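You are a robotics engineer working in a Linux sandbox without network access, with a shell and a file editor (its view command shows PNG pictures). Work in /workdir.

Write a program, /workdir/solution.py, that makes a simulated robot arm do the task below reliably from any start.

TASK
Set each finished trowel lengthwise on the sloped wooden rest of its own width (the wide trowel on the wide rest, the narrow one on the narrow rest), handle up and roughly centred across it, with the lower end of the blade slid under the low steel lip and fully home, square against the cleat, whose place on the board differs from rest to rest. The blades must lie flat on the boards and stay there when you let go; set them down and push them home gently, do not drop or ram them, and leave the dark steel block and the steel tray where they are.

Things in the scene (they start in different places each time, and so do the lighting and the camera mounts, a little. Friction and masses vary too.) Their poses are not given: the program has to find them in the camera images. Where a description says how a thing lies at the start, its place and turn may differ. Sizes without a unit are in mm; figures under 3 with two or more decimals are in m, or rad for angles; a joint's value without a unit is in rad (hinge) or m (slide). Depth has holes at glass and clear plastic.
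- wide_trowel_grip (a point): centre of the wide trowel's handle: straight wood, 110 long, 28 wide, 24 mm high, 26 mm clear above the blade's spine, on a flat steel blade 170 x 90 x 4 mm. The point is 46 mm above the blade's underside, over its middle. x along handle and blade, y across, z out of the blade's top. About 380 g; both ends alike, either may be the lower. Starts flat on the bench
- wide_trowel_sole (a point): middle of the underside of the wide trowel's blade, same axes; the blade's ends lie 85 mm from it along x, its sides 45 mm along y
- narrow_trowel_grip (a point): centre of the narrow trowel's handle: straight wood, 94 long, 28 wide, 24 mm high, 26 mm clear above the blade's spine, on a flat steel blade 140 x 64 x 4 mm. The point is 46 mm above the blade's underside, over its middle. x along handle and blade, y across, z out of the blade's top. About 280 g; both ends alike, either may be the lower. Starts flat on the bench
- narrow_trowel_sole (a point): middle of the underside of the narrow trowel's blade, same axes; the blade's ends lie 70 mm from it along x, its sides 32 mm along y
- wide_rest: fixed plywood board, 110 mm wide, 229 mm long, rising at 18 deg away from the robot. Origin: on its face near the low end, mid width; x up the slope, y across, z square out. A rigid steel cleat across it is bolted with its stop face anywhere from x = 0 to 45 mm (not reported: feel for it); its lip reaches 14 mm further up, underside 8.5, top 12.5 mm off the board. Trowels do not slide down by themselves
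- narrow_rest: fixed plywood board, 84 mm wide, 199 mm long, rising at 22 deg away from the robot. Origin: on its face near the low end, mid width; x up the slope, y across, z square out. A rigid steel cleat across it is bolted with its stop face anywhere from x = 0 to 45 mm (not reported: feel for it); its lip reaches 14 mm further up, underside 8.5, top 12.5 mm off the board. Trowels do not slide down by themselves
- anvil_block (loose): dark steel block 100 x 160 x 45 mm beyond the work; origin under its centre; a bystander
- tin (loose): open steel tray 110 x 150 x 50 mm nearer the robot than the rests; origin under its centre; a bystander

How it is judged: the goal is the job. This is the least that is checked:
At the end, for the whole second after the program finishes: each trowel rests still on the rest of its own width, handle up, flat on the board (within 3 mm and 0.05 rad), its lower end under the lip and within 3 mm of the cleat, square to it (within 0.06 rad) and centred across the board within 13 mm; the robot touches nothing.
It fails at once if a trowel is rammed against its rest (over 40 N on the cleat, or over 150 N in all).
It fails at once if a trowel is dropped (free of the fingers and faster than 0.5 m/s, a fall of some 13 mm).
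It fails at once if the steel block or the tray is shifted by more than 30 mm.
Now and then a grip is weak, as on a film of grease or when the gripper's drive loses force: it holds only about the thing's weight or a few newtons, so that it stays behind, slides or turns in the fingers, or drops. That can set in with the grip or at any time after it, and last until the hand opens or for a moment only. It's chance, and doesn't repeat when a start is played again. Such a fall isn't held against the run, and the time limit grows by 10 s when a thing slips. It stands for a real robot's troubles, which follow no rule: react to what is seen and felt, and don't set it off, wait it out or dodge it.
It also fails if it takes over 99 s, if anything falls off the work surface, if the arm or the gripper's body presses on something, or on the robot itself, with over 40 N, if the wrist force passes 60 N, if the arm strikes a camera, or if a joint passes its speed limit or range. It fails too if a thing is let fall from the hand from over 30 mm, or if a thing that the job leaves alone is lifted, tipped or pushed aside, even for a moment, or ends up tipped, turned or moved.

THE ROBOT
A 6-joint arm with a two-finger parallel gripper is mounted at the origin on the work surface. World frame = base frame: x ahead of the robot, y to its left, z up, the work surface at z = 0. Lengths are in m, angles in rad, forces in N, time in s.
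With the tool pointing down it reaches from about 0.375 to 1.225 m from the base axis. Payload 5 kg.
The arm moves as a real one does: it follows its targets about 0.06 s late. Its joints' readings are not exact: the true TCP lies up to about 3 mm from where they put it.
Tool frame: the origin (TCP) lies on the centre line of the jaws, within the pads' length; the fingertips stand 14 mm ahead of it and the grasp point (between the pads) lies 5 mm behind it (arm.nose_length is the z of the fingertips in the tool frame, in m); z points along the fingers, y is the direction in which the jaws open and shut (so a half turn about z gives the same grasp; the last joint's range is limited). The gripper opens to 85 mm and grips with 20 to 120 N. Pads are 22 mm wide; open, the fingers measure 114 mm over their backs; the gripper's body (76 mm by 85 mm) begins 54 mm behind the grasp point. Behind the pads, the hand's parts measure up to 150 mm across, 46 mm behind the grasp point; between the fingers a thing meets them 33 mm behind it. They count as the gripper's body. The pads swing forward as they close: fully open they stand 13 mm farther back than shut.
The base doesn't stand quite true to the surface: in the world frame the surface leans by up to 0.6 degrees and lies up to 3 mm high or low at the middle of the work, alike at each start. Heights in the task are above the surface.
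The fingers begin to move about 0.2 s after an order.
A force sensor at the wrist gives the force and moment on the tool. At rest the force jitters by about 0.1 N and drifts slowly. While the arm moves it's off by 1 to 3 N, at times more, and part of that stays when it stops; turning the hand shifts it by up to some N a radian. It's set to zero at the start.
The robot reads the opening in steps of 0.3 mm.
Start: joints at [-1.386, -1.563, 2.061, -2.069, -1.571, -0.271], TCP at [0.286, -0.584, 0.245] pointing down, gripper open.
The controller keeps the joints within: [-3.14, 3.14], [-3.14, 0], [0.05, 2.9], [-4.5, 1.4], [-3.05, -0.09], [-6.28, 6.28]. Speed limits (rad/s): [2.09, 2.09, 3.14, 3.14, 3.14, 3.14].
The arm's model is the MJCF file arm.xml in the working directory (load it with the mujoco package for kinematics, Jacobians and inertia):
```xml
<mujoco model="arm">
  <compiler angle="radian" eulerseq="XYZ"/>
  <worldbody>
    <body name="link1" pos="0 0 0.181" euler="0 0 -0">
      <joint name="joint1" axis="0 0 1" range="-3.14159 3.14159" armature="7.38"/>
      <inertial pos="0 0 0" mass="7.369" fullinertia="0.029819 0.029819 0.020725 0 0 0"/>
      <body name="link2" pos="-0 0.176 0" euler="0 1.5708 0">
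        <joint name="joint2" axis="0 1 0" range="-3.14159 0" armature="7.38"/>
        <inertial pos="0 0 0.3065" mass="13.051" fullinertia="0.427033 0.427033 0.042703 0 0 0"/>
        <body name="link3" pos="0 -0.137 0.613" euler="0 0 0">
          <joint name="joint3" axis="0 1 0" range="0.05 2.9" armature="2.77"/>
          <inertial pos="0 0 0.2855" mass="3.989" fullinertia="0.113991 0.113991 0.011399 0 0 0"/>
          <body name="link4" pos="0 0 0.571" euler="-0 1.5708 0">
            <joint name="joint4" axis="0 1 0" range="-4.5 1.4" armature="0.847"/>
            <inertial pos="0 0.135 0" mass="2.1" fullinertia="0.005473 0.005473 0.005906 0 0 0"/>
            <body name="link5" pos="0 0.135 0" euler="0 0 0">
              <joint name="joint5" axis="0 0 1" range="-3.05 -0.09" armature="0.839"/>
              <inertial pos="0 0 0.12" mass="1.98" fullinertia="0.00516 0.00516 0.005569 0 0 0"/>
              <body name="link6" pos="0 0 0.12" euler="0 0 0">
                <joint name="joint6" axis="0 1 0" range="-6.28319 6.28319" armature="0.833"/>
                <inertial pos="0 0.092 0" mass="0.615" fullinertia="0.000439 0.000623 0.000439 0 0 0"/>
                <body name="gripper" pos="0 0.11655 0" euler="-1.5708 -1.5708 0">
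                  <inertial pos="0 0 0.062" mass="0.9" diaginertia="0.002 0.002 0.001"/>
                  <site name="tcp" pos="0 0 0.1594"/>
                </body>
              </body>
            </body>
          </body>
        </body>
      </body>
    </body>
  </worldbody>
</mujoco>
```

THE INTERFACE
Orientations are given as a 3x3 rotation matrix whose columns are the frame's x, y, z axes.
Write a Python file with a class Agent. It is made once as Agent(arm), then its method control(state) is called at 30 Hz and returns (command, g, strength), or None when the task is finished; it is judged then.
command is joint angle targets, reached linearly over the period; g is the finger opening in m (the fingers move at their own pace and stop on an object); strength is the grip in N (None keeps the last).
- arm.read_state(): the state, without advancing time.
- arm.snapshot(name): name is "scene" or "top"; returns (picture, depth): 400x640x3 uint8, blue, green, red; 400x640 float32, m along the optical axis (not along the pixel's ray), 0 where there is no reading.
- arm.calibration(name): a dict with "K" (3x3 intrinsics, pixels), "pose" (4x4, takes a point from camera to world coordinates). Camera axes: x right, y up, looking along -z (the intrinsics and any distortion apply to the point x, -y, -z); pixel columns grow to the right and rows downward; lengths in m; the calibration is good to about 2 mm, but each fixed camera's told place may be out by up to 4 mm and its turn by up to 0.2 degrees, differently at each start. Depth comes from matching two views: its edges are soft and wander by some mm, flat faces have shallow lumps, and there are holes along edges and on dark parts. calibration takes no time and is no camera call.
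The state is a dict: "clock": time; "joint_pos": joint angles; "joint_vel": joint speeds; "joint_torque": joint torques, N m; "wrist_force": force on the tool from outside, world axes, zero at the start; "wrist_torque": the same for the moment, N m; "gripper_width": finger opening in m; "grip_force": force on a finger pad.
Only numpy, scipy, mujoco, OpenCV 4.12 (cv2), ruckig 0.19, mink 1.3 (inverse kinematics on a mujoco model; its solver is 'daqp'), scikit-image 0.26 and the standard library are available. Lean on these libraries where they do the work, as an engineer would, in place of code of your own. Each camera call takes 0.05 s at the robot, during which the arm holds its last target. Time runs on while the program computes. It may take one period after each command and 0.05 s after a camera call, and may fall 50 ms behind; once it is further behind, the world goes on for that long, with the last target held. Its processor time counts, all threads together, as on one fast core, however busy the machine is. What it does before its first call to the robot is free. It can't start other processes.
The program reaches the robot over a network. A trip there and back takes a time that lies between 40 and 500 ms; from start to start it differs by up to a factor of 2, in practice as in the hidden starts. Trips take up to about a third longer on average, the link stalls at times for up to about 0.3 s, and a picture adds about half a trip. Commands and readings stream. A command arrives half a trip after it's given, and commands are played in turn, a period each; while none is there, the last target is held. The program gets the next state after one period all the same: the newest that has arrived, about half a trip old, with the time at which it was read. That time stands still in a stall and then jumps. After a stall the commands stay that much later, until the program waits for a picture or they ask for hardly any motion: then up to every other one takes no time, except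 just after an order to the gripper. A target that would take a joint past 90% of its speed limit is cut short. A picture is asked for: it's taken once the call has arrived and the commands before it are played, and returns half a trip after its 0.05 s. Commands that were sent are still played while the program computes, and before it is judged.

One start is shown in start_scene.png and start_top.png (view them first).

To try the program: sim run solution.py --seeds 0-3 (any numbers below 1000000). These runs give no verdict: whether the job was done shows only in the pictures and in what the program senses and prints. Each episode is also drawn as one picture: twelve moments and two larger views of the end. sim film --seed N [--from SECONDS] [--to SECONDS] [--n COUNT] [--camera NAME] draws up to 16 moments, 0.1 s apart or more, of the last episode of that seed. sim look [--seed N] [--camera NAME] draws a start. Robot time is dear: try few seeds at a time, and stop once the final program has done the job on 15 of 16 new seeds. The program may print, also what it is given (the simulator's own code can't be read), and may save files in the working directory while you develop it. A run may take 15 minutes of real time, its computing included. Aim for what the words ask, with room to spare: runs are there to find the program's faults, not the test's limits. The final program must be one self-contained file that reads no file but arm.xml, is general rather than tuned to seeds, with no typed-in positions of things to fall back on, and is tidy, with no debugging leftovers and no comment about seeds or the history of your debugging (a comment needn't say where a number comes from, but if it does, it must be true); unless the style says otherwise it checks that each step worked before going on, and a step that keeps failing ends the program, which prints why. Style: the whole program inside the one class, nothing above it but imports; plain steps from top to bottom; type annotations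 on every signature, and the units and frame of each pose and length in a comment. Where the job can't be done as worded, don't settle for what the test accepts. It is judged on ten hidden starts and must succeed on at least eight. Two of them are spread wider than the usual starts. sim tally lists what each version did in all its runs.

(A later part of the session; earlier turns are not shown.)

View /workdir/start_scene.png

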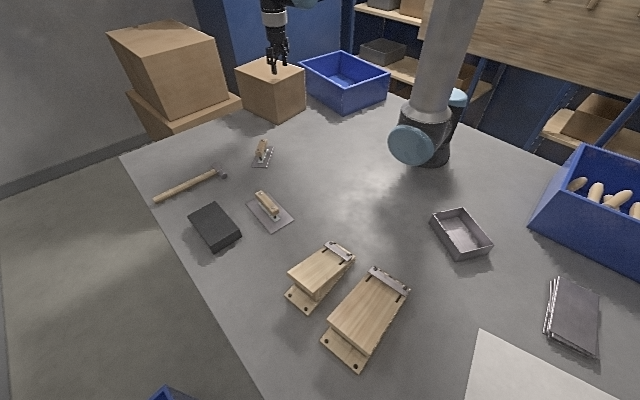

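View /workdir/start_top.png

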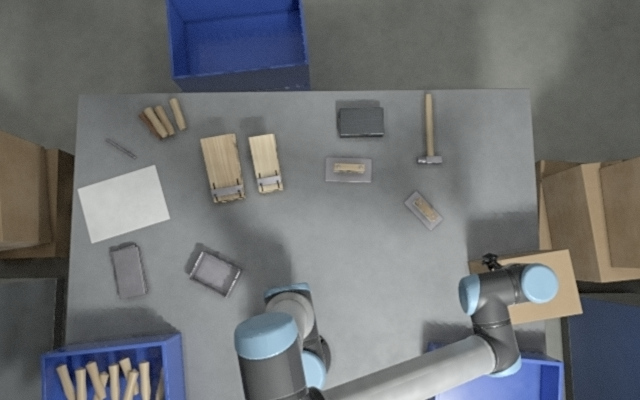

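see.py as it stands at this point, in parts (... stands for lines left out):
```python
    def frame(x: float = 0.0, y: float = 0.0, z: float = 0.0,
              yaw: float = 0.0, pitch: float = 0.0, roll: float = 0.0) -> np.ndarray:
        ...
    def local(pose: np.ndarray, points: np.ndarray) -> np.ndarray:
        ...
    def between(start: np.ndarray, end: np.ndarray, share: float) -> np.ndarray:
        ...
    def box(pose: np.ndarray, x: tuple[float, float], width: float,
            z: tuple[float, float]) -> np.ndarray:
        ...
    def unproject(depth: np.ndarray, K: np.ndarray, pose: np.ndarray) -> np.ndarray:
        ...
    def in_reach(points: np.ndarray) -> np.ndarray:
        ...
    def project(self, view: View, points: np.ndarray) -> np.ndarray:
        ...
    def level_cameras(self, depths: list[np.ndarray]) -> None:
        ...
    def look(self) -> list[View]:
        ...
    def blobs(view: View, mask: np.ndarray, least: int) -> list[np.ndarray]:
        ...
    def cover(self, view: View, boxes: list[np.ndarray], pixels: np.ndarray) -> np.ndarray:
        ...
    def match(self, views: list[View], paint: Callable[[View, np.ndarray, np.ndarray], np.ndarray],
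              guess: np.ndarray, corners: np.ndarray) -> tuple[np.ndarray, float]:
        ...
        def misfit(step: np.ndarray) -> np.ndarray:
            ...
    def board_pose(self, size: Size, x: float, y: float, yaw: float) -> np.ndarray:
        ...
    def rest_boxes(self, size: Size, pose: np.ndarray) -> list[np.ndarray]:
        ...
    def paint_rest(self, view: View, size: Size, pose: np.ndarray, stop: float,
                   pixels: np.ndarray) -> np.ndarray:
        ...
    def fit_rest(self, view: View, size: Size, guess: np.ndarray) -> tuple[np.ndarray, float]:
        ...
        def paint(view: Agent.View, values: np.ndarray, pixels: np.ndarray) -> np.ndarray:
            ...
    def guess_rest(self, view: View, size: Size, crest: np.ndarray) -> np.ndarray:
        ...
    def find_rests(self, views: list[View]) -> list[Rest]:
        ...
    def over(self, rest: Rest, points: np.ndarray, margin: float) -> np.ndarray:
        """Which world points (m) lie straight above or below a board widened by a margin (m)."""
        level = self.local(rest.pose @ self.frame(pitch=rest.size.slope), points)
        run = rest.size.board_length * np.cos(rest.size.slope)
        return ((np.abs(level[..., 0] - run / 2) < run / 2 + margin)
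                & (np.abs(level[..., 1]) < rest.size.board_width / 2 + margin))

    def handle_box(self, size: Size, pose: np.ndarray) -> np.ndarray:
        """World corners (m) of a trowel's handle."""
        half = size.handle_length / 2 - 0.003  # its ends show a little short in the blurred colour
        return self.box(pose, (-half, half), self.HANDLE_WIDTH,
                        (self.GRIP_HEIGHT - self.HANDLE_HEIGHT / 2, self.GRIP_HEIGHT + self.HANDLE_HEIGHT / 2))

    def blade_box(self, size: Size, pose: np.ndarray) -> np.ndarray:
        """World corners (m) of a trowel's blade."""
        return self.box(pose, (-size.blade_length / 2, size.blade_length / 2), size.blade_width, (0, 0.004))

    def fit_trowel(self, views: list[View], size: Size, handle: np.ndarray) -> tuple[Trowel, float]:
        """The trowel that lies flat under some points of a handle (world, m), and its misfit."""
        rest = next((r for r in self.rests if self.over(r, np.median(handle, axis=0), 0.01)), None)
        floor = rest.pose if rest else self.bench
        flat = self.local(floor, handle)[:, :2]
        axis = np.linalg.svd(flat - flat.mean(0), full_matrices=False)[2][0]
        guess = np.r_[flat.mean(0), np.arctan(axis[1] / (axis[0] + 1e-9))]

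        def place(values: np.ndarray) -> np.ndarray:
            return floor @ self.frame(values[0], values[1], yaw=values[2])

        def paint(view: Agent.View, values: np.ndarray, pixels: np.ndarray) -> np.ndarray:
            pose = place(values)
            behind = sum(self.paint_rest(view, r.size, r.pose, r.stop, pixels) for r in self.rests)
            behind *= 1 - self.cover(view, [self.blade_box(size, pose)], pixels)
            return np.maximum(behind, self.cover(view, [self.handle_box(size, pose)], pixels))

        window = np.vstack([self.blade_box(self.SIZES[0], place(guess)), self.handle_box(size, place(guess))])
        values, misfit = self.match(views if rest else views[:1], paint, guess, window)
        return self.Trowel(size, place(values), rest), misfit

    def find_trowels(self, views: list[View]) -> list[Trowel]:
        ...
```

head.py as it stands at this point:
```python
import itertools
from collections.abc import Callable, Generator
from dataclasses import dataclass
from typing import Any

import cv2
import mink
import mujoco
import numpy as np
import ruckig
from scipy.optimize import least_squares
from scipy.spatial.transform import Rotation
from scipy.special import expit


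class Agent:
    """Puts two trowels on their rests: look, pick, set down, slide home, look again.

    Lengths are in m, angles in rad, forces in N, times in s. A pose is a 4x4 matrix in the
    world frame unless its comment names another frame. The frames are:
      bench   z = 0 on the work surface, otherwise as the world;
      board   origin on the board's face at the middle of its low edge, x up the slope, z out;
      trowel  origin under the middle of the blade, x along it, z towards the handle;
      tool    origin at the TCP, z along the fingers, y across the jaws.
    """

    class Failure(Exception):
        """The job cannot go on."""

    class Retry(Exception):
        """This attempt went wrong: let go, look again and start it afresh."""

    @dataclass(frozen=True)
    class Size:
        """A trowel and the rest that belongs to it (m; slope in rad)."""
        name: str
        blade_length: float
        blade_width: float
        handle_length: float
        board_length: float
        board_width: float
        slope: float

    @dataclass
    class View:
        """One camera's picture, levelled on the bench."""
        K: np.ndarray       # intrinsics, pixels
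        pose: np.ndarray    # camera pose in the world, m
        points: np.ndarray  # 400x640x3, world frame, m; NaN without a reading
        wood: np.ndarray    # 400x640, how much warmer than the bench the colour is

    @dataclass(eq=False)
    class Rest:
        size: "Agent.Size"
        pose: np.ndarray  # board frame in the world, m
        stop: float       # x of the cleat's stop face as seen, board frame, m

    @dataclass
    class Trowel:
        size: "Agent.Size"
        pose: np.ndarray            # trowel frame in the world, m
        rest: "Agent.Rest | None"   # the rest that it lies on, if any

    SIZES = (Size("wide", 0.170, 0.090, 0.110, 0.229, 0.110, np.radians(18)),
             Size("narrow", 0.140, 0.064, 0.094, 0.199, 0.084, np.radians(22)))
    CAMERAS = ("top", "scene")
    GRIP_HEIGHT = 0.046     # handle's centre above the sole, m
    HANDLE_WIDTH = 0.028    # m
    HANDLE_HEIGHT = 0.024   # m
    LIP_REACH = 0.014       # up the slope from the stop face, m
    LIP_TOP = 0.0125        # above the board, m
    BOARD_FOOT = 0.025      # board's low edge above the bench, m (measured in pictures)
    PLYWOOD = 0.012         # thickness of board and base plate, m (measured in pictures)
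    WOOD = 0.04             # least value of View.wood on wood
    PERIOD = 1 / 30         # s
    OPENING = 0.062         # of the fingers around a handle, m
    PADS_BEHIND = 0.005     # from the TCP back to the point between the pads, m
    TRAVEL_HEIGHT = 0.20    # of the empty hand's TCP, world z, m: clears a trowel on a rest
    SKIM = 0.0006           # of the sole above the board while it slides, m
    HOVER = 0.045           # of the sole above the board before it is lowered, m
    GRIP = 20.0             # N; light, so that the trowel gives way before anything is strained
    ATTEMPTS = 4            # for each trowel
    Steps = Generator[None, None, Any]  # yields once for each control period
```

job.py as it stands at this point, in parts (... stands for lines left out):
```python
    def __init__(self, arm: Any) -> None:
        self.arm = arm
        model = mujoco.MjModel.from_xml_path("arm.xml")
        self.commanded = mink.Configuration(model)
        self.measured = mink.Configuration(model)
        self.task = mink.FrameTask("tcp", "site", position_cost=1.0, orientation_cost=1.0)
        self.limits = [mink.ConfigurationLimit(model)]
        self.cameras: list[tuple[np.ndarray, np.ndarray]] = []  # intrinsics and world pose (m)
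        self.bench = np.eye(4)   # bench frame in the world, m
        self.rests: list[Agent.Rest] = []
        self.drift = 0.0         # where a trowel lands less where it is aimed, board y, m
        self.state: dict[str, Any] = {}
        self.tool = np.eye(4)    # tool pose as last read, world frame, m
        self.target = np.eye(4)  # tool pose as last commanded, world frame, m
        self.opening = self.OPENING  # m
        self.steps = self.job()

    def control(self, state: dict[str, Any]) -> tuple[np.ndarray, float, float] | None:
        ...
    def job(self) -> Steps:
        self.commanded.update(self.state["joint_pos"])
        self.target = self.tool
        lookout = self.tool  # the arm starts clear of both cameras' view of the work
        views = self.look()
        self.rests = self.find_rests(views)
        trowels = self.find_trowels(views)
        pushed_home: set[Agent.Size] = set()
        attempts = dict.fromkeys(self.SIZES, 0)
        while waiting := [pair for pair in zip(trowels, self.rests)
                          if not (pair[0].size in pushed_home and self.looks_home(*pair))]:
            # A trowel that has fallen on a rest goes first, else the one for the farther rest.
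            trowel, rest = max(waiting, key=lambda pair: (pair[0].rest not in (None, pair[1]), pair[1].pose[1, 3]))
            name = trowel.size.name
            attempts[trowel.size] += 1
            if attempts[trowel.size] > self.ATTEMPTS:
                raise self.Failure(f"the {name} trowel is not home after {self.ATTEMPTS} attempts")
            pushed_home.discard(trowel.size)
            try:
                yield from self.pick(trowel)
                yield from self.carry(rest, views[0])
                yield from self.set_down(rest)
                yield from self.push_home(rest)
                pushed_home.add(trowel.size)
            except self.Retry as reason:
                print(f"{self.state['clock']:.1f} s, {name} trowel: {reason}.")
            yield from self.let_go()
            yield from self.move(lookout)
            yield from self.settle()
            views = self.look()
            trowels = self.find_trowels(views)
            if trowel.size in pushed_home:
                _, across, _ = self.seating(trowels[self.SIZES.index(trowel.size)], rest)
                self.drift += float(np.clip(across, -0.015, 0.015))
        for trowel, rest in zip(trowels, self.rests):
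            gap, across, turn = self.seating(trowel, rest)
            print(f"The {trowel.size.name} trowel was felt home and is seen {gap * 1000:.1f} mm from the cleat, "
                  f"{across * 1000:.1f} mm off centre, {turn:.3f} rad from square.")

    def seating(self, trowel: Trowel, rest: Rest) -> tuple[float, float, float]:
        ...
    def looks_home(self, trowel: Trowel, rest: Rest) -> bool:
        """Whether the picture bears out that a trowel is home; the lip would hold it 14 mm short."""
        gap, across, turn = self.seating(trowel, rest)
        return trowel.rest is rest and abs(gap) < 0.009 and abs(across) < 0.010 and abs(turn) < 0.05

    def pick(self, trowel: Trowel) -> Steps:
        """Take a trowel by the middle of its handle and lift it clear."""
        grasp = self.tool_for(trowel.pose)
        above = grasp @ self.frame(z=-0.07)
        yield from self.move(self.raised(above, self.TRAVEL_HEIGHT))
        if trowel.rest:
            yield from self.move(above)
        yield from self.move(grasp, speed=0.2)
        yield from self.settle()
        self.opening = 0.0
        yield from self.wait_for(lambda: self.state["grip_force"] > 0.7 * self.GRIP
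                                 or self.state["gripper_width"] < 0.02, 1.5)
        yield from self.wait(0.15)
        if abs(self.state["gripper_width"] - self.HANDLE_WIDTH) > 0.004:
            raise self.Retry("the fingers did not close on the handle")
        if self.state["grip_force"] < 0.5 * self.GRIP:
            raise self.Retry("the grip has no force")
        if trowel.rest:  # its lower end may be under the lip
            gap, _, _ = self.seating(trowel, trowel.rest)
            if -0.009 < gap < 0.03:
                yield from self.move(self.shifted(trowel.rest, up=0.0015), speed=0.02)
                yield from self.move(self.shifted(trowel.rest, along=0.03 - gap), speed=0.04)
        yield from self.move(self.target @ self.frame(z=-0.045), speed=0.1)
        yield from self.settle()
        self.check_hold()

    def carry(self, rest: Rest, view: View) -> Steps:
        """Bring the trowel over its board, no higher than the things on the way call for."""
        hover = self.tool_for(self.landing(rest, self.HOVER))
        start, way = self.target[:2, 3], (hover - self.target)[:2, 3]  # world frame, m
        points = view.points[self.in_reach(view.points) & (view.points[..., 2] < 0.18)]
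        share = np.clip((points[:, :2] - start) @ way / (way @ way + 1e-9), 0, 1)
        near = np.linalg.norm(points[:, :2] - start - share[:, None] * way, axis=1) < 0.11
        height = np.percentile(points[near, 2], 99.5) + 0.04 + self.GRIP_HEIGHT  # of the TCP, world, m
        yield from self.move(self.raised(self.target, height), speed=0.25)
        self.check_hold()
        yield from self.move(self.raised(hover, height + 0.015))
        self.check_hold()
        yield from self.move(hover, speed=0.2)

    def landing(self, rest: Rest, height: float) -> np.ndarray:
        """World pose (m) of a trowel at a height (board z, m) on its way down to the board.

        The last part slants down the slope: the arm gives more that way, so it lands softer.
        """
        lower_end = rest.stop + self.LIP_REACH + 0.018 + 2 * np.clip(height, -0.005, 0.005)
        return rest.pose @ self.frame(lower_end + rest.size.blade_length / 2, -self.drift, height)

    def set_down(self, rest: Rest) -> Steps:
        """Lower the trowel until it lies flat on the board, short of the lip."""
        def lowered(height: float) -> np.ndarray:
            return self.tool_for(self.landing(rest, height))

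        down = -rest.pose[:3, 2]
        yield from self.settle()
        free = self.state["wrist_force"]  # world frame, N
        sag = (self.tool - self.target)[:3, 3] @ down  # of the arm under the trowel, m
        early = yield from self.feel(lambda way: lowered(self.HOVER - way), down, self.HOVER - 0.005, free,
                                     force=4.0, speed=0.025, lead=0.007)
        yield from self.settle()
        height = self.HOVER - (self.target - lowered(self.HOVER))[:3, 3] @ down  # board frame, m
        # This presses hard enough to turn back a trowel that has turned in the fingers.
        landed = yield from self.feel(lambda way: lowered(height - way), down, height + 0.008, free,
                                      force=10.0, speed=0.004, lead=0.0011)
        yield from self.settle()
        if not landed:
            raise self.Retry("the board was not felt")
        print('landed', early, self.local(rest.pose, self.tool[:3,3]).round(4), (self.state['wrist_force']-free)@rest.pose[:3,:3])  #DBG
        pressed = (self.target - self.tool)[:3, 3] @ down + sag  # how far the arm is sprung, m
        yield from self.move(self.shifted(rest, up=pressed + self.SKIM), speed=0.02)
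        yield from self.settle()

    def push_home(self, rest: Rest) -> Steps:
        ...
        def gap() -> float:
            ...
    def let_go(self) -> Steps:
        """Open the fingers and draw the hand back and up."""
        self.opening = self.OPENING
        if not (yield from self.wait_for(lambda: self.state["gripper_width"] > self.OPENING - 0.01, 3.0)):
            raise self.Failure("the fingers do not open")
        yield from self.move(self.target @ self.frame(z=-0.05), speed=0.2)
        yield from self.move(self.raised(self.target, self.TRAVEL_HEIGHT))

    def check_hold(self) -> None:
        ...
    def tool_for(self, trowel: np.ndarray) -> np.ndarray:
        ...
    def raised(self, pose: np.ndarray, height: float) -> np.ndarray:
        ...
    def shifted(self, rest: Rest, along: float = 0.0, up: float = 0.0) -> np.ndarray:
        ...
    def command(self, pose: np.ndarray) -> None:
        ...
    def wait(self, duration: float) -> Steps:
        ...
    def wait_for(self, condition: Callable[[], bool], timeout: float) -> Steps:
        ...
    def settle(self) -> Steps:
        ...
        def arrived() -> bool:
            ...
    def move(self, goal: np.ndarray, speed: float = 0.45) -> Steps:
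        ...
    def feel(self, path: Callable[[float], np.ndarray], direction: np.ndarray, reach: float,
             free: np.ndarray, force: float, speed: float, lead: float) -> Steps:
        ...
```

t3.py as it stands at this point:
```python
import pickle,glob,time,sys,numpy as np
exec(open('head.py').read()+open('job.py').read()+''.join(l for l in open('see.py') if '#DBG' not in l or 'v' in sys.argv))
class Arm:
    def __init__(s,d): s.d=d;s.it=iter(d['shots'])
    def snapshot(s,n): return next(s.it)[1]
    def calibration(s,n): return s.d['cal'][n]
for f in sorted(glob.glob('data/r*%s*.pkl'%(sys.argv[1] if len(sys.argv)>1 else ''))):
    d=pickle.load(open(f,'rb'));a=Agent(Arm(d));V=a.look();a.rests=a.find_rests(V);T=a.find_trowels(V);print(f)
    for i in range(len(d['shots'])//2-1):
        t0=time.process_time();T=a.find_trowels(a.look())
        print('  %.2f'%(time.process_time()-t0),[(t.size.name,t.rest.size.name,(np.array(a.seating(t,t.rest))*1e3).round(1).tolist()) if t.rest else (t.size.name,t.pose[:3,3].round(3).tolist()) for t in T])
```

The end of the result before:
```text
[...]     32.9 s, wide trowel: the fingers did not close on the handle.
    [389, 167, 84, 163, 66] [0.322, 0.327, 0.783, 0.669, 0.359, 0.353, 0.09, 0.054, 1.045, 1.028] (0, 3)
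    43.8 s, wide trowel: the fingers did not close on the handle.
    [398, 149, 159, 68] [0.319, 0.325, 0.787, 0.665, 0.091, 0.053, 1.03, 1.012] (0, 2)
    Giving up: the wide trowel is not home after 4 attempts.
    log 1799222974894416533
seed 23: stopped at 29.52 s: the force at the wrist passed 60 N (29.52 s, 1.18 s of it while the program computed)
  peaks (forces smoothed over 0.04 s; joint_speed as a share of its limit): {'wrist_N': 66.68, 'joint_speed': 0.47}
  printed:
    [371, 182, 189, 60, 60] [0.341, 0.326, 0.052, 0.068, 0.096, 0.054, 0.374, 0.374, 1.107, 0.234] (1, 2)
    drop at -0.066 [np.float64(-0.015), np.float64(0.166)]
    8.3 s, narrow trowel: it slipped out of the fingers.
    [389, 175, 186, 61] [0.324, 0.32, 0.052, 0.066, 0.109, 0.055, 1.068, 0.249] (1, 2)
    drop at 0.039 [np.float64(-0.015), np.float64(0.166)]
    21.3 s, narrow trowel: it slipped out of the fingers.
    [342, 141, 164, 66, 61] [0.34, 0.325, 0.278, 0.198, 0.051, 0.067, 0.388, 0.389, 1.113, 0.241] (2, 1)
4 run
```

```bash
cd /workdir; cat > sh2.py <<'E'
import pickle,sys,numpy as np,cv2
rows=[]
for a in sys.argv[1:]:
    f,i=a.split(':');S=pickle.load(open('data/r%s.pkl'%f,'rb'))['shots'];i=int(i)
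    rows.append(np.hstack([cv2.resize(S[2*i][1][0][110:260,170:450],(560,300),interpolation=cv2.INTER_CUBIC),cv2.resize(S[2*i+1][1][0][150:350,220:470],(375,300),interpolation=cv2.INTER_CUBIC)]))
if len(rows)%2: rows.append(rows[0]*0)
cv2.imwrite('pics/sh.png',np.vstack([np.hstack(rows[i:i+2]) for i in range(0,len(rows),2)]))
E
python3 sh2.py 1799222974877835348:1 1799222974877835348:2 1799222974999985180:1 1799222974999985180:2 1799222974894416533:1 1799222974894416533:4; ls -t pics | head -5; sim film --seed 23 --from 19 --to 29.5 --n 6
```

View /workdir/pics/sh.png

```text
sh.png
film_27_23.png
film_27_22.png
film_27_21.png
film_27_20.png
picture: /workdir/pics/part_2_23.png
```

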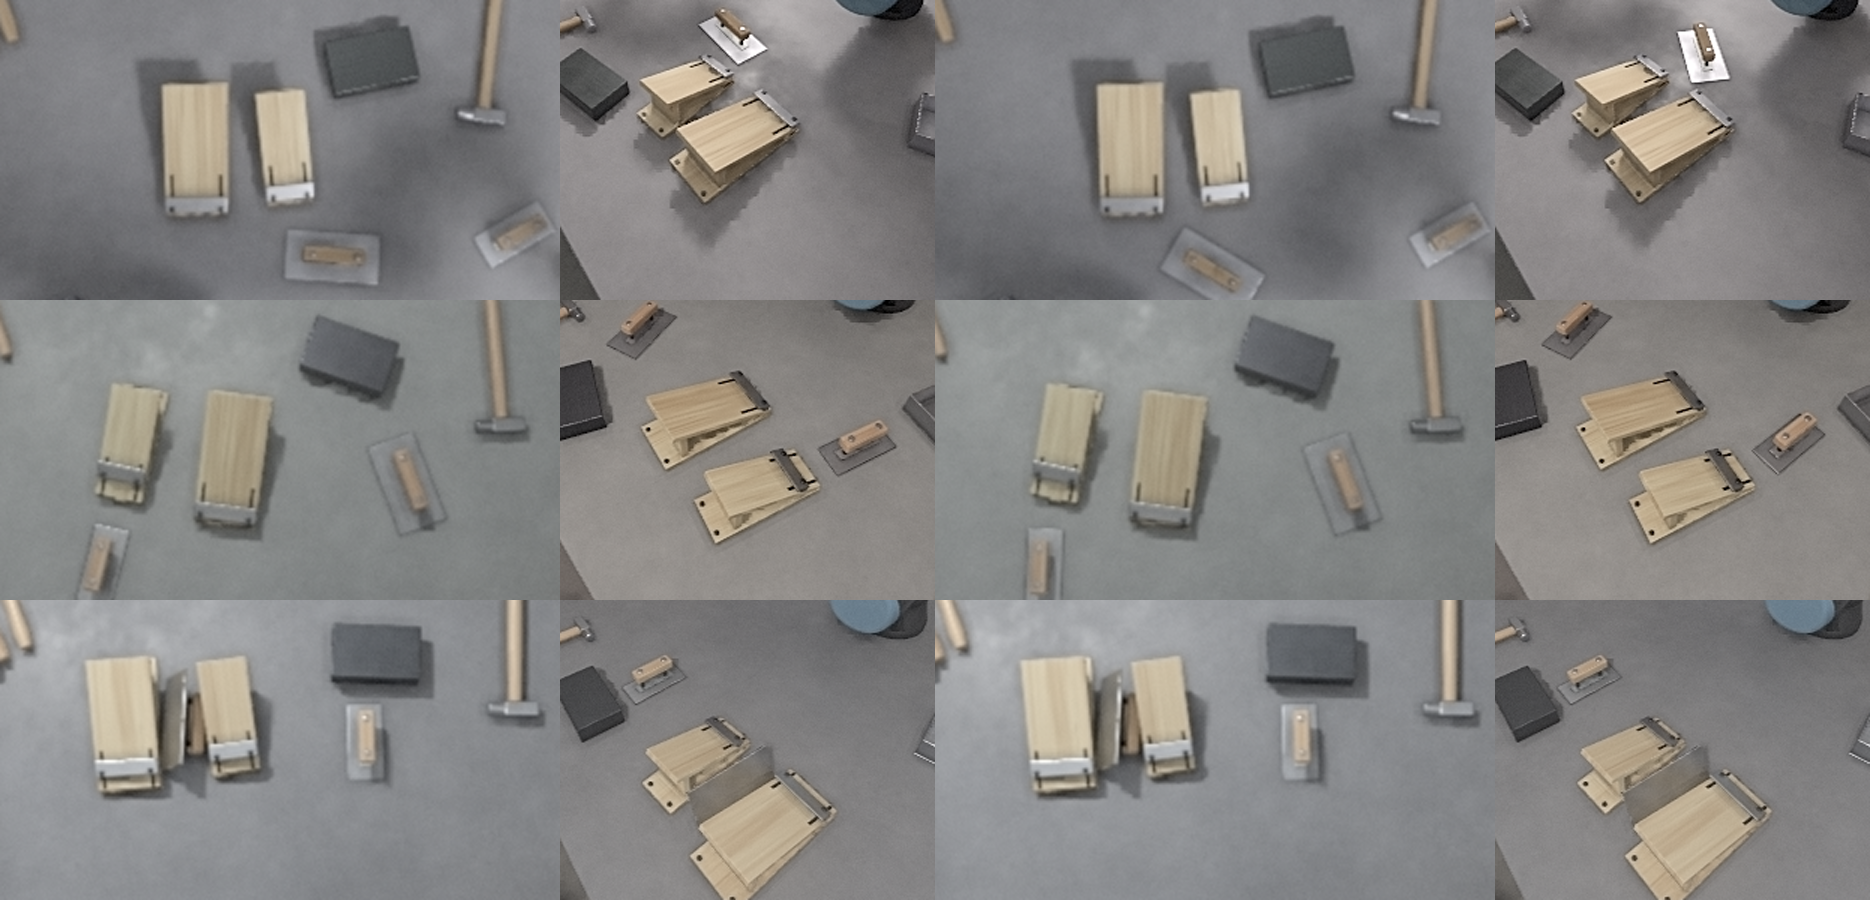

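View /workdir/pics/film_27_23.png

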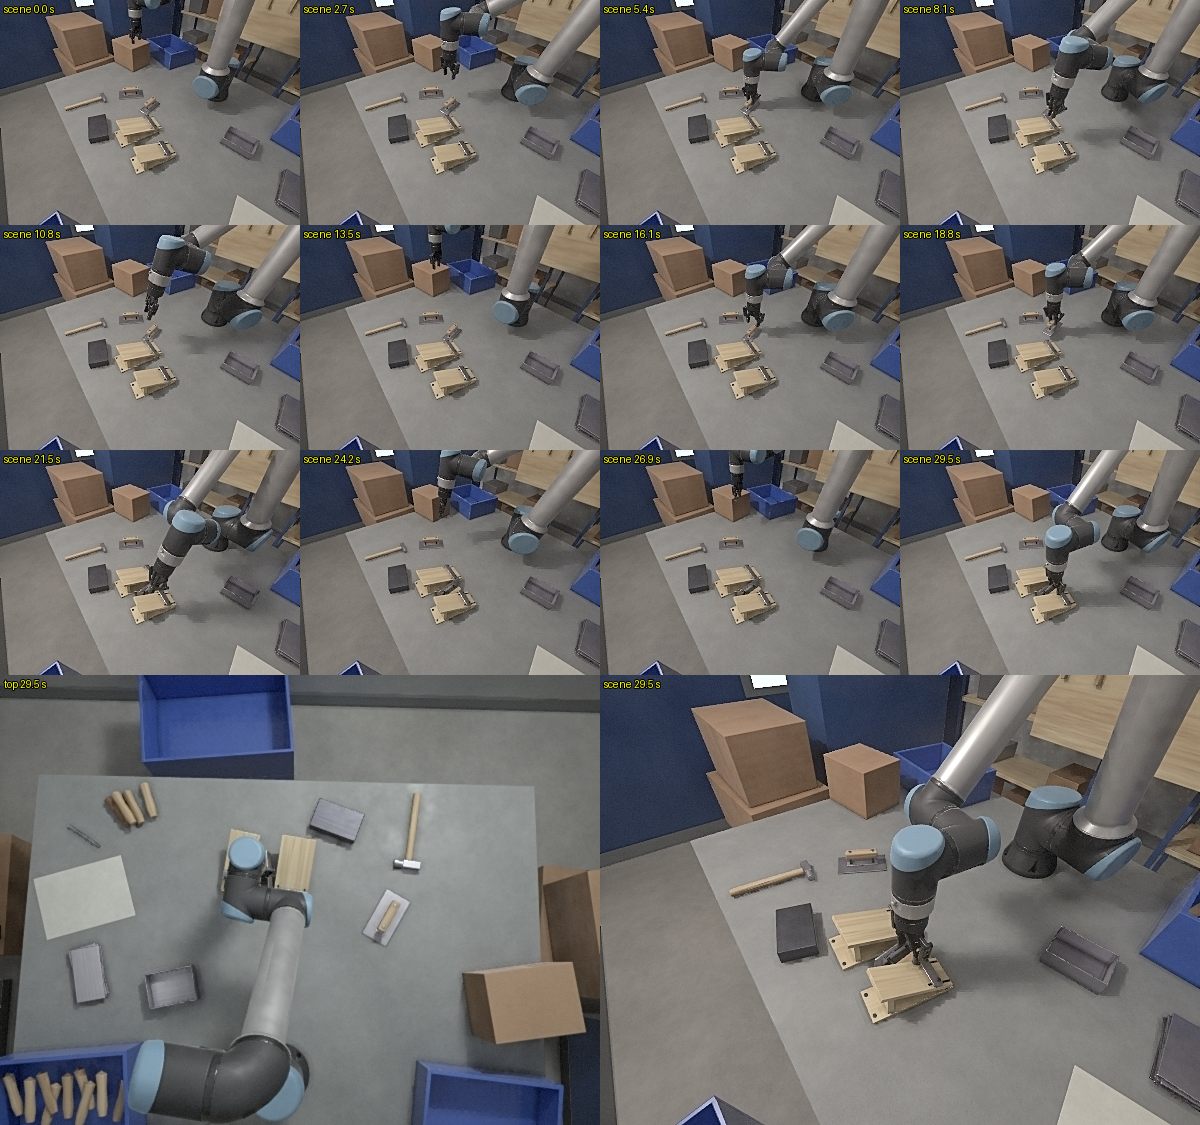

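```bash
cd /workdir; python3 - <<'E'
s=open('see.py').read()
a=s.index("    def fit_trowel(")
s=s[:a]+'''    def slide_trowel(self, views: list[View], size: Size, pose: np.ndarray) -> tuple[np.ndarray, float]:
        """A trowel's world pose (m), bettered within its blade's plane by colour, and the misfit."""
        def paint(view: Agent.View, values: np.ndarray, pixels: np.ndarray) -> np.ndarray:
            moved = pose @ self.frame(values[0], values[1], yaw=values[2])
            behind = sum(self.paint_rest(view, r.size, r.pose, r.stop, pixels) for r in self.rests)
            behind *= 1 - self.cover(view, [self.blade_box(size, moved)], pixels)
            return np.maximum(behind, self.cover(view, [self.handle_box(size, moved)], pixels))

        window = np.vstack([self.blade_box(self.SIZES[0], pose), self.handle_box(size, pose)])
        (x, y, yaw), misfit = self.match(views, paint, np.zeros(3), window)
        return pose @ self.frame(x, y, yaw=yaw), misfit

    def tilt_trowel(self, points: np.ndarray, size: Size, pose: np.ndarray) -> np.ndarray:
        """A trowel's world pose (m), raised and tilted to fit world points (m) on its top faces."""
        for band in (0.03, 0.02, 0.012, 0.008):
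            x, y, z = self.local(pose, points).T
            on_handle = (np.abs(x) < size.handle_length / 2 - 0.01) & (np.abs(y) < 0.008) & (z > 0.03)
            on_blade = ((np.abs(x) < size.blade_length / 2 - 0.005) & (np.abs(y) < size.blade_width / 2 - 0.004)
                        & ((np.abs(y) > 0.02) | (np.abs(x) > size.handle_length / 2 + 0.005)))
            error = z - np.where(on_handle, self.GRIP_HEIGHT + self.HANDLE_HEIGHT / 2, 0.004)
            used = (on_handle | on_blade) & (np.abs(error) < band)
            if used.sum() < 40:
                break
            along, across, rise = np.linalg.lstsq(np.c_[x, y, np.ones(len(x))][used], error[used], rcond=None)[0]
            pose = (pose @ self.frame(z=self.GRIP_HEIGHT + rise, pitch=-np.arctan(along), roll=np.arctan(across))
                    @ self.frame(z=-self.GRIP_HEIGHT))
        return pose

    def fit_trowel(self, views: list[View], size: Size, handle: np.ndarray) -> tuple[Trowel, float]:
        """The trowel that some points of a handle (world, m) belong to, and its misfit."""
        centre = np.median(handle, axis=0)
        rest = next((r for r in self.rests if self.over(r, centre, 0.01)), None)
        floor = rest.pose if rest else self.bench
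        spots = self.local(floor, handle)
        axis = np.linalg.svd(spots[:, :2] - spots[:, :2].mean(0), full_matrices=False)[2][0]
        guess = floor @ self.frame(*spots[:, :2].mean(0), yaw=np.arctan2(axis[1], axis[0]))
        flat, misfit = self.slide_trowel(views if rest else views[:1], size, guess)
        if size not in self.handled:
            return self.Trowel(size, flat, rest, True), misfit
        # After a fall it may lean on something.
        points = np.vstack([view.points[np.linalg.norm(view.points - centre, axis=2) < 0.13] for view in views])
        x, _, z = self.local(flat, handle).T
        slope, top = np.polyfit(x, z, 1)
        pose = flat @ self.frame(z=top, pitch=-np.arctan(slope)) @ self.frame(z=-self.GRIP_HEIGHT - 0.006)
        pose = self.tilt_trowel(points, size, pose)
        off = self.local(flat, self.blade_box(size, pose))[:, 2] - 0.002
        print('   off', size.name, (off[::2]*1e3).round(), round(misfit,3))  #DBG
        if np.abs(off).max() < 0.013:
            return self.Trowel(size, flat, rest, True), misfit
        for _ in range(2):
            pose, misfit = self.slide_trowel(views, size, pose)
            pose = self.tilt_trowel(points, size, pose)
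        return self.Trowel(size, pose, rest, False), misfit

    def find_trowels(self, views: list[View]) -> list[Trowel]:
        """The wide and the narrow trowel."""
        top = views[0]
        raised_wood = self.in_reach(top.points) & (top.wood > self.WOOD)
        height = self.clearance(top.points)
        handles = [blob for blob in self.blobs(top, raised_wood & (height > 0.028) & (height < 0.12), 60)
                   if len(blob) < 450 and np.percentile(self.clearance(blob), 80) > 0.042]
        if len(handles) < 2:
            raise self.Failure("there are not two trowels to be seen with their handles up")
        fits = {(i, size): self.fit_trowel(views, size, handle)
                for (i, handle), size in itertools.product(enumerate(handles), self.SIZES)}
        order = min(itertools.permutations(range(len(handles)), 2),
                    key=lambda pair: sum(fits[key][1] for key in zip(pair, self.SIZES)))
        print([len(h) for h in handles], [round(v[1],3) for v in fits.values()], order)  #DBG
        for i, size in zip(order, self.SIZES):
            trowel, misfit = fits[i, size]
            if misfit > 0.24 or trowel.pose[2, 2] < 0.7:
                raise self.Failure(f"the {size.name} trowel is not to be seen with its handle up")
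        return [fits[key][0] for key in zip(order, self.SIZES)]
'''
s=s.replace('''    def handle_box(''','''    def clearance(self, points: np.ndarray) -> np.ndarray:
        """Height (m) of world points (m) above the board or bench beneath them."""
        height = self.local(self.bench, points)[..., 2]
        for rest in self.rests:
            height = np.where(self.over(rest, points, 0.012), self.local(rest.pose, points)[..., 2], height)
        return height

    def handle_box(''')
open('see.py','w').write(s)

s=open('head.py').read()
s=s.replace('''that it lies on, if any
''','''that it lies on, if any
        flat: bool                  # whether it lies flat on that rest or on the bench
''')
open('head.py','w').write(s)

s=open('job.py').read()
s=s.replace('''        self.drift = 0.0 ''','''        self.handled: set[Agent.Size] = set()  # trowels that the hand has been at
        self.drift = 0.0 ''')
s=s.replace('''            # A trowel that has fallen on a rest goes first, else the one for the farther rest.
            trowel, rest = max(waiting, key=lambda pair: (pair[0].rest not in (None, pair[1]), pair[1].pose[1, 3]))
''','''            # A trowel that has fallen may lie on the other or on its rest, so it goes first.
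            # Otherwise the one nearer the rests does: then neither is carried over the other.
            middle = np.mean([rest.pose[:3, 3] for rest in self.rests], axis=0)  # world frame, m
            trowel, rest = min(waiting, key=lambda pair: (pair[0].size not in self.handled,
                                                          np.linalg.norm(pair[0].pose[:3, 3] - middle)))
''')
s=s.replace("            pushed_home.discard(trowel.size)\n",'''            if trowel.size in pushed_home and self.state["clock"] > self.LAST_START:
                raise self.Failure(f"the {name} trowel was felt home but does not look it, and time is short")
            pushed_home.discard(trowel.size)
            self.handled.add(trowel.size)
''')
s=s.replace("self.pick(trowel)","self.pick(trowel, views)").replace("self.carry(rest, views[0])","self.carry(trowel, rest, views[0])")
s=s.replace("return trowel.rest is rest and abs(gap) < 0.009 and abs(across) < 0.010 and abs(turn) < 0.05","return trowel.rest is rest and trowel.flat and abs(gap) < 0.007 and abs(across) < 0.010 and abs(turn) < 0.05")
a=s.index("    def pick(");b=s.index("        yield from self.move(grasp, speed=0.2)")
s=s[:a]+'''    def room_for_hand(self, grasp: np.ndarray, opening: float, views: list[View]) -> bool:
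        """Whether the hand, opened so far (m), can come in to a tool pose (world, m) untouched."""
        x, y, z = self.local(grasp, np.vstack([view.points.reshape(-1, 3) for view in views])).T
        half_span = opening / 2 + np.interp(z, (-0.05, 0.01), (0.033, 0.017))  # over the fingers' backs, m
        half_depth = np.where(z > -0.055, 0.018, 0.04)  # of the fingers, then of the body, m
        handle = (np.abs(y) < 0.024) & (z > -0.03)
        inside = (np.abs(x) < half_depth) & (np.abs(y) < half_span) & (z < 0.006) & (z > -0.15) & ~handle
        print('   room', opening, inside.sum())  #DBG
        return inside.sum() < 20

    def pick(self, trowel: Trowel, views: list[View]) -> Steps:
        """Take a trowel by the middle of its handle and lift it clear."""
        grasp = self.tool_for(trowel.pose)
        roomy = [opening for opening in self.OPENINGS if self.room_for_hand(grasp, opening, views)]
        if not roomy:
            raise self.Failure(f"there is no room for the fingers beside the {trowel.size.name} trowel")
        self.opening = self.spread = roomy[0]
        above = grasp @ self.frame(z=-0.07)
        yield from self.move(self.raised(above, self.TRAVEL_HEIGHT))
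        if trowel.rest or not trowel.flat:
            yield from self.move(above)
'''+s[b:]
s=s.replace('''            gap, _, _ = self.seating(trowel, trowel.rest)
            if -0.009 < gap < 0.03:
                yield from self.move(self.shifted(trowel.rest, up=0.0015), speed=0.02)
                yield from self.move(self.shifted(trowel.rest, along=0.03 - gap), speed=0.04)
''','''            corners = self.local(trowel.rest.pose, self.blade_box(trowel.size, trowel.pose))
            gap = corners[:, 0].min() - trowel.rest.stop  # board x, m
            if -0.009 < gap < 0.025:
                yield from self.move(self.shifted(trowel.rest, up=0.0015), speed=0.02)
                yield from self.move(self.shifted(trowel.rest, along=0.025 - gap), speed=0.04)
''')
a=s.index("    def carry(");b=s.index("    def landing(")
s=s[:a]+'''    def carry(self, trowel: Trowel, rest: Rest, view: View) -> Steps:
        """Bring the trowel over its board by way of the low end, over open bench where it can be."""
        if trowel.rest is not rest:
            level = rest.pose @ self.frame(pitch=rest.size.slope)  # the board frame, levelled
            front = min(self.local(level, other.pose[:3, 3])[0] for other in self.rests) - 0.02  # its x, m
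            x, y, _ = self.local(level, self.target[:3, 3])
            for side in (y, 0.0) if x > front + 0.04 else (0.0,):
                goal = self.tool_for(level @ self.frame(front, side))
                goal[:2, 3] *= max(1.0, self.LEAST_RADIUS / np.linalg.norm(goal[:2, 3]))
                goal[2, 3] = max(self.target[2, 3], self.passing_height(goal, view))
                yield from self.move(self.raised(self.target, goal[2, 3]), speed=0.25)
                yield from self.move(goal)
                self.check_hold()
        yield from self.move(self.tool_for(self.landing(rest, self.HOVER)), speed=0.3)

    def passing_height(self, goal: np.ndarray, view: View) -> float:
        """World z (m) of the TCP that takes a trowel over all that lies on the way to a tool pose."""
        start, way = self.target[:2, 3], (goal - self.target)[:2, 3]  # world frame, m
        points = view.points[self.in_reach(view.points) & (view.points[..., 2] < 0.18)]
        share = np.clip((points[:, :2] - start) @ way / (way @ way + 1e-9), 0, 1)
        near = np.linalg.norm(points[:, :2] - start - share[:, None] * way, axis=1) < 0.11
        return np.percentile(points[near, 2], 99.5) + 0.035 + self.GRIP_HEIGHT

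'''+s[b:]
s=s.replace("force=4.0, speed=0.025","force=6.0, speed=0.025")
s=s.replace("        self.opening = self.OPENING  # m\n","        self.spread = self.OPENINGS[0]  # opening that there is room for at the handle, m\n        self.opening = self.spread      # opening as ordered, m\n")
s=s.replace("        self.opening = self.OPENING\n","        self.opening = self.spread\n").replace("> self.OPENING - 0.01","> self.spread - 0.005")
open('job.py','w').write(s)
s=open('head.py').read()
s=s.replace("    OPENING = 0.062         # of the fingers around a handle, m\n","    OPENINGS = (0.062, 0.044)  # of the fingers around a handle: as a rule, and in a tight place, m\n    LEAST_RADIUS = 0.42     # of the TCP from the base axis while carrying, m\n")
s=s.replace("    Steps =","    LAST_START = 70.0       # s; later than this there is no time to redo a trowel\n    Steps =")
open('head.py','w').write(s)
E
cat > t3.py <<'E'
import pickle,glob,time,sys,numpy as np,io,contextlib
exec(open('head.py').read()+open('job.py').read()+open('see.py').read())
class Arm:
    def __init__(s,d): s.d=d;s.it=iter(d['shots'])
    def snapshot(s,n): return next(s.it)[1]
    def calibration(s,n): return s.d['cal'][n]
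for f in sorted(glob.glob('data/r*%s*.pkl'%(sys.argv[1] if len(sys.argv)>1 else ''))):
    d=pickle.load(open(f,'rb'));a=Agent(Arm(d));print(f);a.target=np.eye(4)
    for i in range(len(d['shots'])//2):
      try:
        o=io.StringIO()
        with contextlib.redirect_stdout(o):
            t0=time.process_time();V=a.look()
            if i==0:a.rests=a.find_rests(V)
            T=a.find_trowels(V);a.handled=set(a.SIZES);t1=time.process_time()
            for t in T:a.room_for_hand(a.tool_for(t.pose),.062,V)
        L=o.getvalue().splitlines()
        off=[max(abs(float(v)) for v in l.split('[')[1].split(']')[0].split()) for l in L if 'off' in l and float(l.split()[-1])<.15]
        print('  %.2f'%(t1-t0),[(t.flat,t.rest.size.name,(np.array(a.seating(t,t.rest))*1e3).round(1).tolist()) if t.rest else (t.flat,t.pose[:3,3].round(3).tolist()) for t in T],off,[l.split()[-1] for l in L if 'room' in l],[l for l in L if l[0]=='['][0] if 'v' in sys.argv else '')
      except a.Failure as e: print('  FAIL',e,o.getvalue() if 'v' in sys.argv else '')
E
OMP_NUM_THREADS=1 OPENBLAS_NUM_THREADS=1 python3 t3.py
```

```text
data/r1799222487412857660.pkl
  0.53 [(True, [0.588, -0.323, -0.004]), (True, [0.539, -0.103, -0.002])] [] ['0', '5'] 
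  0.41 [(True, 'wide', [-0.8, 5.9, -0.3]), (True, 'narrow', [-0.1, 6.2, -3.2])] [3.0, 2.0] ['0', '2'] 
data/r1799222487414206822.pkl
  0.46 [(True, [0.672, -0.087, -0.002]), (True, [0.468, -0.423, -0.003])] [] ['6', '0'] 
  0.68 [(True, 'wide', [-1.5, 1.2, 1.1]), (True, 'narrow', [-1.0, 2.4, 5.0])] [4.0, 2.0] ['0', '0'] 
data/r1799222712001678793.pkl
  0.48 [(True, [0.554, -0.303, -0.003]), (True, [0.637, -0.176, -0.003])] [] ['3', '0'] 
  0.61 [(True, [0.554, -0.303, -0.003]), (True, 'narrow', [2.7, 4.8, -1.1])] [5.0, 6.0] ['0', '0'] 
  0.72 [(True, 'wide', [2.3, -1.1, 0.5]), (True, 'narrow', [2.6, 4.9, -0.4])] [1.0] ['4', '0'] 
data/r1799222712001712343.pkl
  0.55 [(True, [0.518, -0.284, 0.001]), (True, [0.413, -0.413, 0.001])] [] ['0', '1'] 
  0.94 [(True, 'wide', [-2.3, 0.4, 9.1]), (True, [0.413, -0.413, 0.001])] [4.0, 4.0] ['0', '1'] 
  1.26 [(True, 'wide', [-2.3, 0.5, 8.0]), (True, 'narrow', [0.0, -0.1, 10.2])] [] ['0', '2'] 
data/r1799222754300736623.pkl
  0.55 [(True, [0.534, -0.439, -0.001]), (True, [0.586, -0.26, -0.0])] [] ['1', '1'] 
  0.68 [(True, [0.534, -0.439, -0.001]), (True, 'narrow', [0.7, 0.6, -2.3])] [6.0, 3.0, 6.0] ['0', '0'] 
  0.42 [(True, 'wide', [-0.9, 0.4, 5.5]), (True, 'narrow', [0.7, 0.6, -3.1])] [4.0, 6.0] ['2', '0'] 
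data/r1799222863211620153.pkl
  0.31 [(True, [0.488, -0.519, -0.008]), (True, [0.575, -0.211, -0.006])] [] ['0', '2'] 
  0.40 [(True, [0.488, -0.519, -0.008]), (True, 'narrow', [3.0, 3.7, 7.8])] [4.0, 4.0, 3.0] ['3', '0'] 
  0.62 [(True, 'wide', [1.3, -0.7, -6.5]), (True, 'narrow', [3.0, 3.8, 6.5])] [4.0, 4.0] ['1', '0'] 
data/r1799222863258823313.pkl
  0.52 [(True, [0.481, -0.215, -0.006]), (True, [0.58, -0.338, -0.006])] [] ['1', '1'] 
  1.11 [(True, [0.482, -0.214, -0.006]), (True, [0.58, -0.338, -0.006])] [4.0, 4.0, 4.0, 4.0] ['1', '1'] 
  0.75 [(True, [0.483, -0.213, -0.006]), (True, [0.579, -0.338, -0.006])] [6.0, 4.0, 2.0, 2.0] ['0', '0'] 
  0.67 [(True, 'wide', [2.0, 1.4, -1.2]), (True, [0.579, -0.339, -0.006])] [5.0, 3.0, 6.0] ['1', '1'] 
  0.47 [(True, 'wide', [2.0, 1.4, -1.1]), (True, 'narrow', [1.8, 0.6, 17.0])] [4.0] ['0', '0'] 
data/r1799222863278247932.pkl
  0.51 [(True, [0.544, -0.324, -0.001]), (True, [0.487, -0.496, -0.001])] [] ['1', '5'] 
  0.80 [(True, 'wide', [1.4, 3.2, 1.3]), (True, [0.487, -0.496, -0.001])] [4.0, 4.0, 2.0] ['0', '0'] 
  1.21 [(True, 'wide', [1.3, 3.2, 2.1]), (True, 'narrow', [1.2, -1.0, -2.5])] [4.0, 6.0] ['0', '0'] 
data/r1799222863285166082.pkl
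  0.49 [(True, [0.446, -0.115, -0.002]), (True, [0.573, -0.347, -0.004])] [] ['0', '0'] 
  0.77 [(True, 'wide', [0.9, 6.1, 14.9]), (True, [0.573, -0.347, -0.004])] [2.0, 6.0, 4.0] ['0', '5'] 
  0.74 [(True, 'wide', [0.9, 6.1, 14.7]), (True, 'narrow', [2.6, -0.6, -9.6])] [4.0, 2.0] ['0', '1'] 
data/r1799222900780044574.pkl
  0.46 [(True, [0.656, -0.118, -0.006]), (True, [0.499, -0.477, -0.007])] [] ['0', '0'] 
  0.42 [(True, 'wide', [-0.4, 2.4, 3.9]), (True, [0.499, -0.477, -0.007])] [5.0, 7.0, 7.0] ['1', '0'] 
  0.33 [(True, 'wide', [-0.4, 2.4, 3.8]), (True, 'narrow', [2.6, -0.2, 6.2])] [4.0, 4.0] ['0', '1'] 
data/r1799222901253776120.pkl
  0.50 [(True, [0.398, -0.191, -0.001]), (True, [0.491, -0.412, -0.003])] [] ['0', '1'] 
  1.16 [(True, [0.398, -0.191, -0.001]), (True, 'narrow', [-1.4, 3.3, 1.3])] [4.0, 2.0, 2.0] ['2', '0'] 
  1.22 [(True, 'wide', [-0.9, 0.1, -6.3]), (True, 'narrow', [-1.4, 3.3, 0.9])] [4.0, 3.0] ['1', '0'] 
data/r1799222974877835348.pkl
  0.44 [(True, [0.434, -0.145, 0.004]), (True, [0.467, -0.476, 0.003])] [] ['0', '0'] 
  1.17 [(True, [0.427, -0.144, 0.004]), (True, [0.467, -0.476, 0.003])] [7.0, 5.0, 6.0, 4.0] ['0', '1'] 
  0.48 [(True, [0.4, -0.045, 0.005]), (True, [0.467, -0.476, 0.003])] [8.0, 6.0, 5.0, 3.0] ['0', '2'] 
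data/r1799222974894416533.pkl
  0.46 [(True, [0.497, -0.364, -0.005]), (True, [0.641, -0.176, -0.004])] [] ['3', '0'] 
  FAIL the wide trowel is not to be seen with its handle up 
  FAIL the wide trowel is not to be seen with its handle up 
  FAIL the wide trowel is not to be seen with its handle up 
  FAIL the wide trowel is not to be seen with its handle up 
data/r1799222974999985180.pkl
  0.63 [(True, [0.579, -0.278, 0.002]), (True, [0.402, -0.27, 0.002])] [] ['2', '0'] 
  1.26 [(True, [0.579, -0.278, 0.002]), (True, [0.441, 0.269, 0.006])] [3.0, 3.0, 4.0, 4.0] ['1', '1'] 
  0.76 [(True, [0.579, -0.278, 0.002]), (True, [0.435, 0.259, 0.006])] [3.0, 3.0, 6.0, 5.0] ['2', '0']
```

```bash
cd /workdir; OMP_NUM_THREADS=1 OPENBLAS_NUM_THREADS=1 python3 t3.py '' v | sed 's/.*\] \(\[[0-9, ]*\] \[.*\)/\1/' | grep -v off | head -70
```

```text
data/r1799222487412857660.pkl
[436, 202, 192, 61] [0.354, 0.366, 0.055, 0.077, 0.085, 0.051, 0.367, 0.448] (1, 2)
[426, 189, 211] [0.353, 0.384, 0.252, 0.118, 0.106, 0.353] (2, 1)
data/r1799222487414206822.pkl
[383, 223, 224] [0.33, 0.339, 0.052, 0.074, 0.086, 0.05] (1, 2)
[419, 188, 251, 71] [0.337, 0.345, 0.303, 0.117, 0.096, 0.325, 0.381, 0.342] (2, 1)
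data/r1799222712001678793.pkl
[406, 219, 234] [0.352, 0.374, 0.088, 0.057, 0.054, 0.084] (2, 1)
[370, 209, 237, 64] [0.366, 0.42, 0.303, 0.161, 0.054, 0.085, 0.336, 0.329] (2, 1)
[429, 253, 263, 76] [0.365, 0.363, 0.319, 0.168, 0.147, 0.34, 0.525, 0.404] (2, 1)
data/r1799222712001712343.pkl
[376, 242, 222, 74] [0.315, 0.327, 0.073, 0.094, 0.071, 0.066, 0.243, 0.243] (1, 2)
[363, 267, 195, 80] [0.324, 0.327, 0.158, 0.336, 0.071, 0.068, 1.713, 0.678] (1, 2)
[414, 256, 239, 83, 64] [0.323, 0.331, 0.159, 0.337, 0.314, 0.15, 1.516, 1.718, 0.462, 0.438] (1, 2)
data/r1799222754300736623.pkl
[373, 207, 228, 79] [0.31, 0.308, 0.079, 0.043, 0.045, 0.074, 0.298, 0.282] (2, 1)
[409, 215, 243, 73] [0.292, 0.278, 0.264, 0.108, 0.045, 0.074, 0.551, 0.657] (2, 1)
[353, 222, 232] [0.29, 0.275, 0.264, 0.104, 0.094, 0.305] (2, 1)
data/r1799222863211620153.pkl
[105, 140] [0.11, 0.069, 0.073, 0.068] (1, 0)
[421, 223, 160] [0.355, 0.312, 0.311, 0.12, 0.074, 0.067] (2, 1)
[242, 210, 66] [0.125, 0.357, 0.306, 0.117, 0.808, 0.691] (0, 1)
data/r1799222863258823313.pkl
[401, 177, 233, 73] [0.349, 0.327, 0.097, 0.06, 0.054, 0.068, 1.108, 0.23] (2, 1)
[380, 203, 228, 78, 68] [0.32, 0.31, 0.097, 0.06, 0.052, 0.066, 1.267, 0.323, 0.518, 0.463] (2, 1)
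[416, 185, 228, 71] [0.349, 0.314, 0.097, 0.06, 0.054, 0.067, 0.541, 0.448] (2, 1)
[397, 188, 271, 71] [0.361, 0.309, 0.098, 0.061, 0.108, 0.296, 0.474, 0.244] (2, 1)
[345, 299, 229] [0.341, 0.303, 0.111, 0.302, 0.293, 0.151] (1, 2)
data/r1799222863278247932.pkl
[311, 248, 203, 77] [0.328, 0.339, 0.054, 0.073, 0.092, 0.053, 0.559, 0.487] (1, 2)
[293, 281, 222, 90] [0.332, 0.344, 0.138, 0.332, 0.092, 0.053, 0.537, 0.714] (1, 2)
[367, 284, 243, 66, 78] [0.34, 0.341, 0.137, 0.332, 0.277, 0.118, 1.032, 0.612, 0.558, 0.606] (1, 2)
data/r1799222863285166082.pkl
[351, 166, 218, 81] [0.312, 0.308, 0.143, 0.088, 0.076, 0.08, 0.283, 0.283] (2, 1)
[407, 251, 170, 81] [0.304, 0.286, 0.107, 0.403, 0.143, 0.088, 0.493, 0.396] (1, 2)
[350, 159, 254, 72] [0.306, 0.291, 0.242, 0.115, 0.11, 0.409, 0.644, 0.428] (2, 1)
data/r1799222900780044574.pkl
[413, 220, 165] [0.308, 0.306, 0.051, 0.065, 0.117, 0.07] (1, 2)
[359, 240, 180] [0.294, 0.287, 0.117, 0.36, 0.117, 0.07] (1, 2)
[245, 186] [0.116, 0.361, 0.293, 0.149] (0, 1)
data/r1799222901253776120.pkl
[412, 211, 238, 121] [0.332, 0.344, 0.083, 0.05, 0.052, 0.079, 0.245, 0.245] (2, 1)
[409, 195, 257, 106, 136] [0.348, 0.406, 0.298, 0.114, 0.051, 0.079, 0.953, 1.109, 0.635, 0.36] (2, 1)
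[362, 243, 182, 86, 116] [0.35, 0.425, 0.125, 0.37, 0.299, 0.115, 0.993, 1.048, 0.737, 0.465] (1, 2)
data/r1799222974877835348.pkl
[163, 232, 79] [0.103, 0.055, 0.048, 0.073, 0.259, 0.259] (1, 0)
[155, 224, 76, 77] [0.103, 0.055, 0.05, 0.069, 0.891, 1.069, 0.603, 0.736] (1, 0)
[135, 228, 89] [0.105, 0.057, 0.048, 0.068, 0.885, 0.722] (1, 0)
data/r1799222974894416533.pkl
[384, 156, 286, 60] [0.315, 0.321, 0.092, 0.055, 0.051, 0.083, 1.057, 1.037] (2, 1)
[350, 154, 163, 64] [0.308, 0.309, 0.787, 0.457, 0.091, 0.054, 0.729, 0.92] (0, 2)

[357, 151, 166] [0.307, 0.305, 0.449, 0.425, 0.09, 0.054] (0, 2)

[389, 167, 163, 66] [0.309, 0.311, 0.661, 0.447, 0.09, 0.054, 0.906, 0.432] (0, 2)

[398, 149, 159, 68] [0.306, 0.309, 0.631, 0.442, 0.091, 0.053, 0.826, 0.483] (0, 2)

data/r1799222974999985180.pkl
[371, 231, 197, 94] [0.321, 0.329, 0.048, 0.077, 0.086, 0.051, 0.247, 0.247] (1, 2)
[362, 249, 227, 87, 102] [0.324, 0.329, 0.049, 0.077, 0.093, 0.052, 0.694, 0.802, 0.609, 0.601] (1, 2)
[321, 245, 197, 87] [0.327, 0.387, 0.048, 0.076, 0.095, 0.053, 0.569, 0.642] (1, 2)
```

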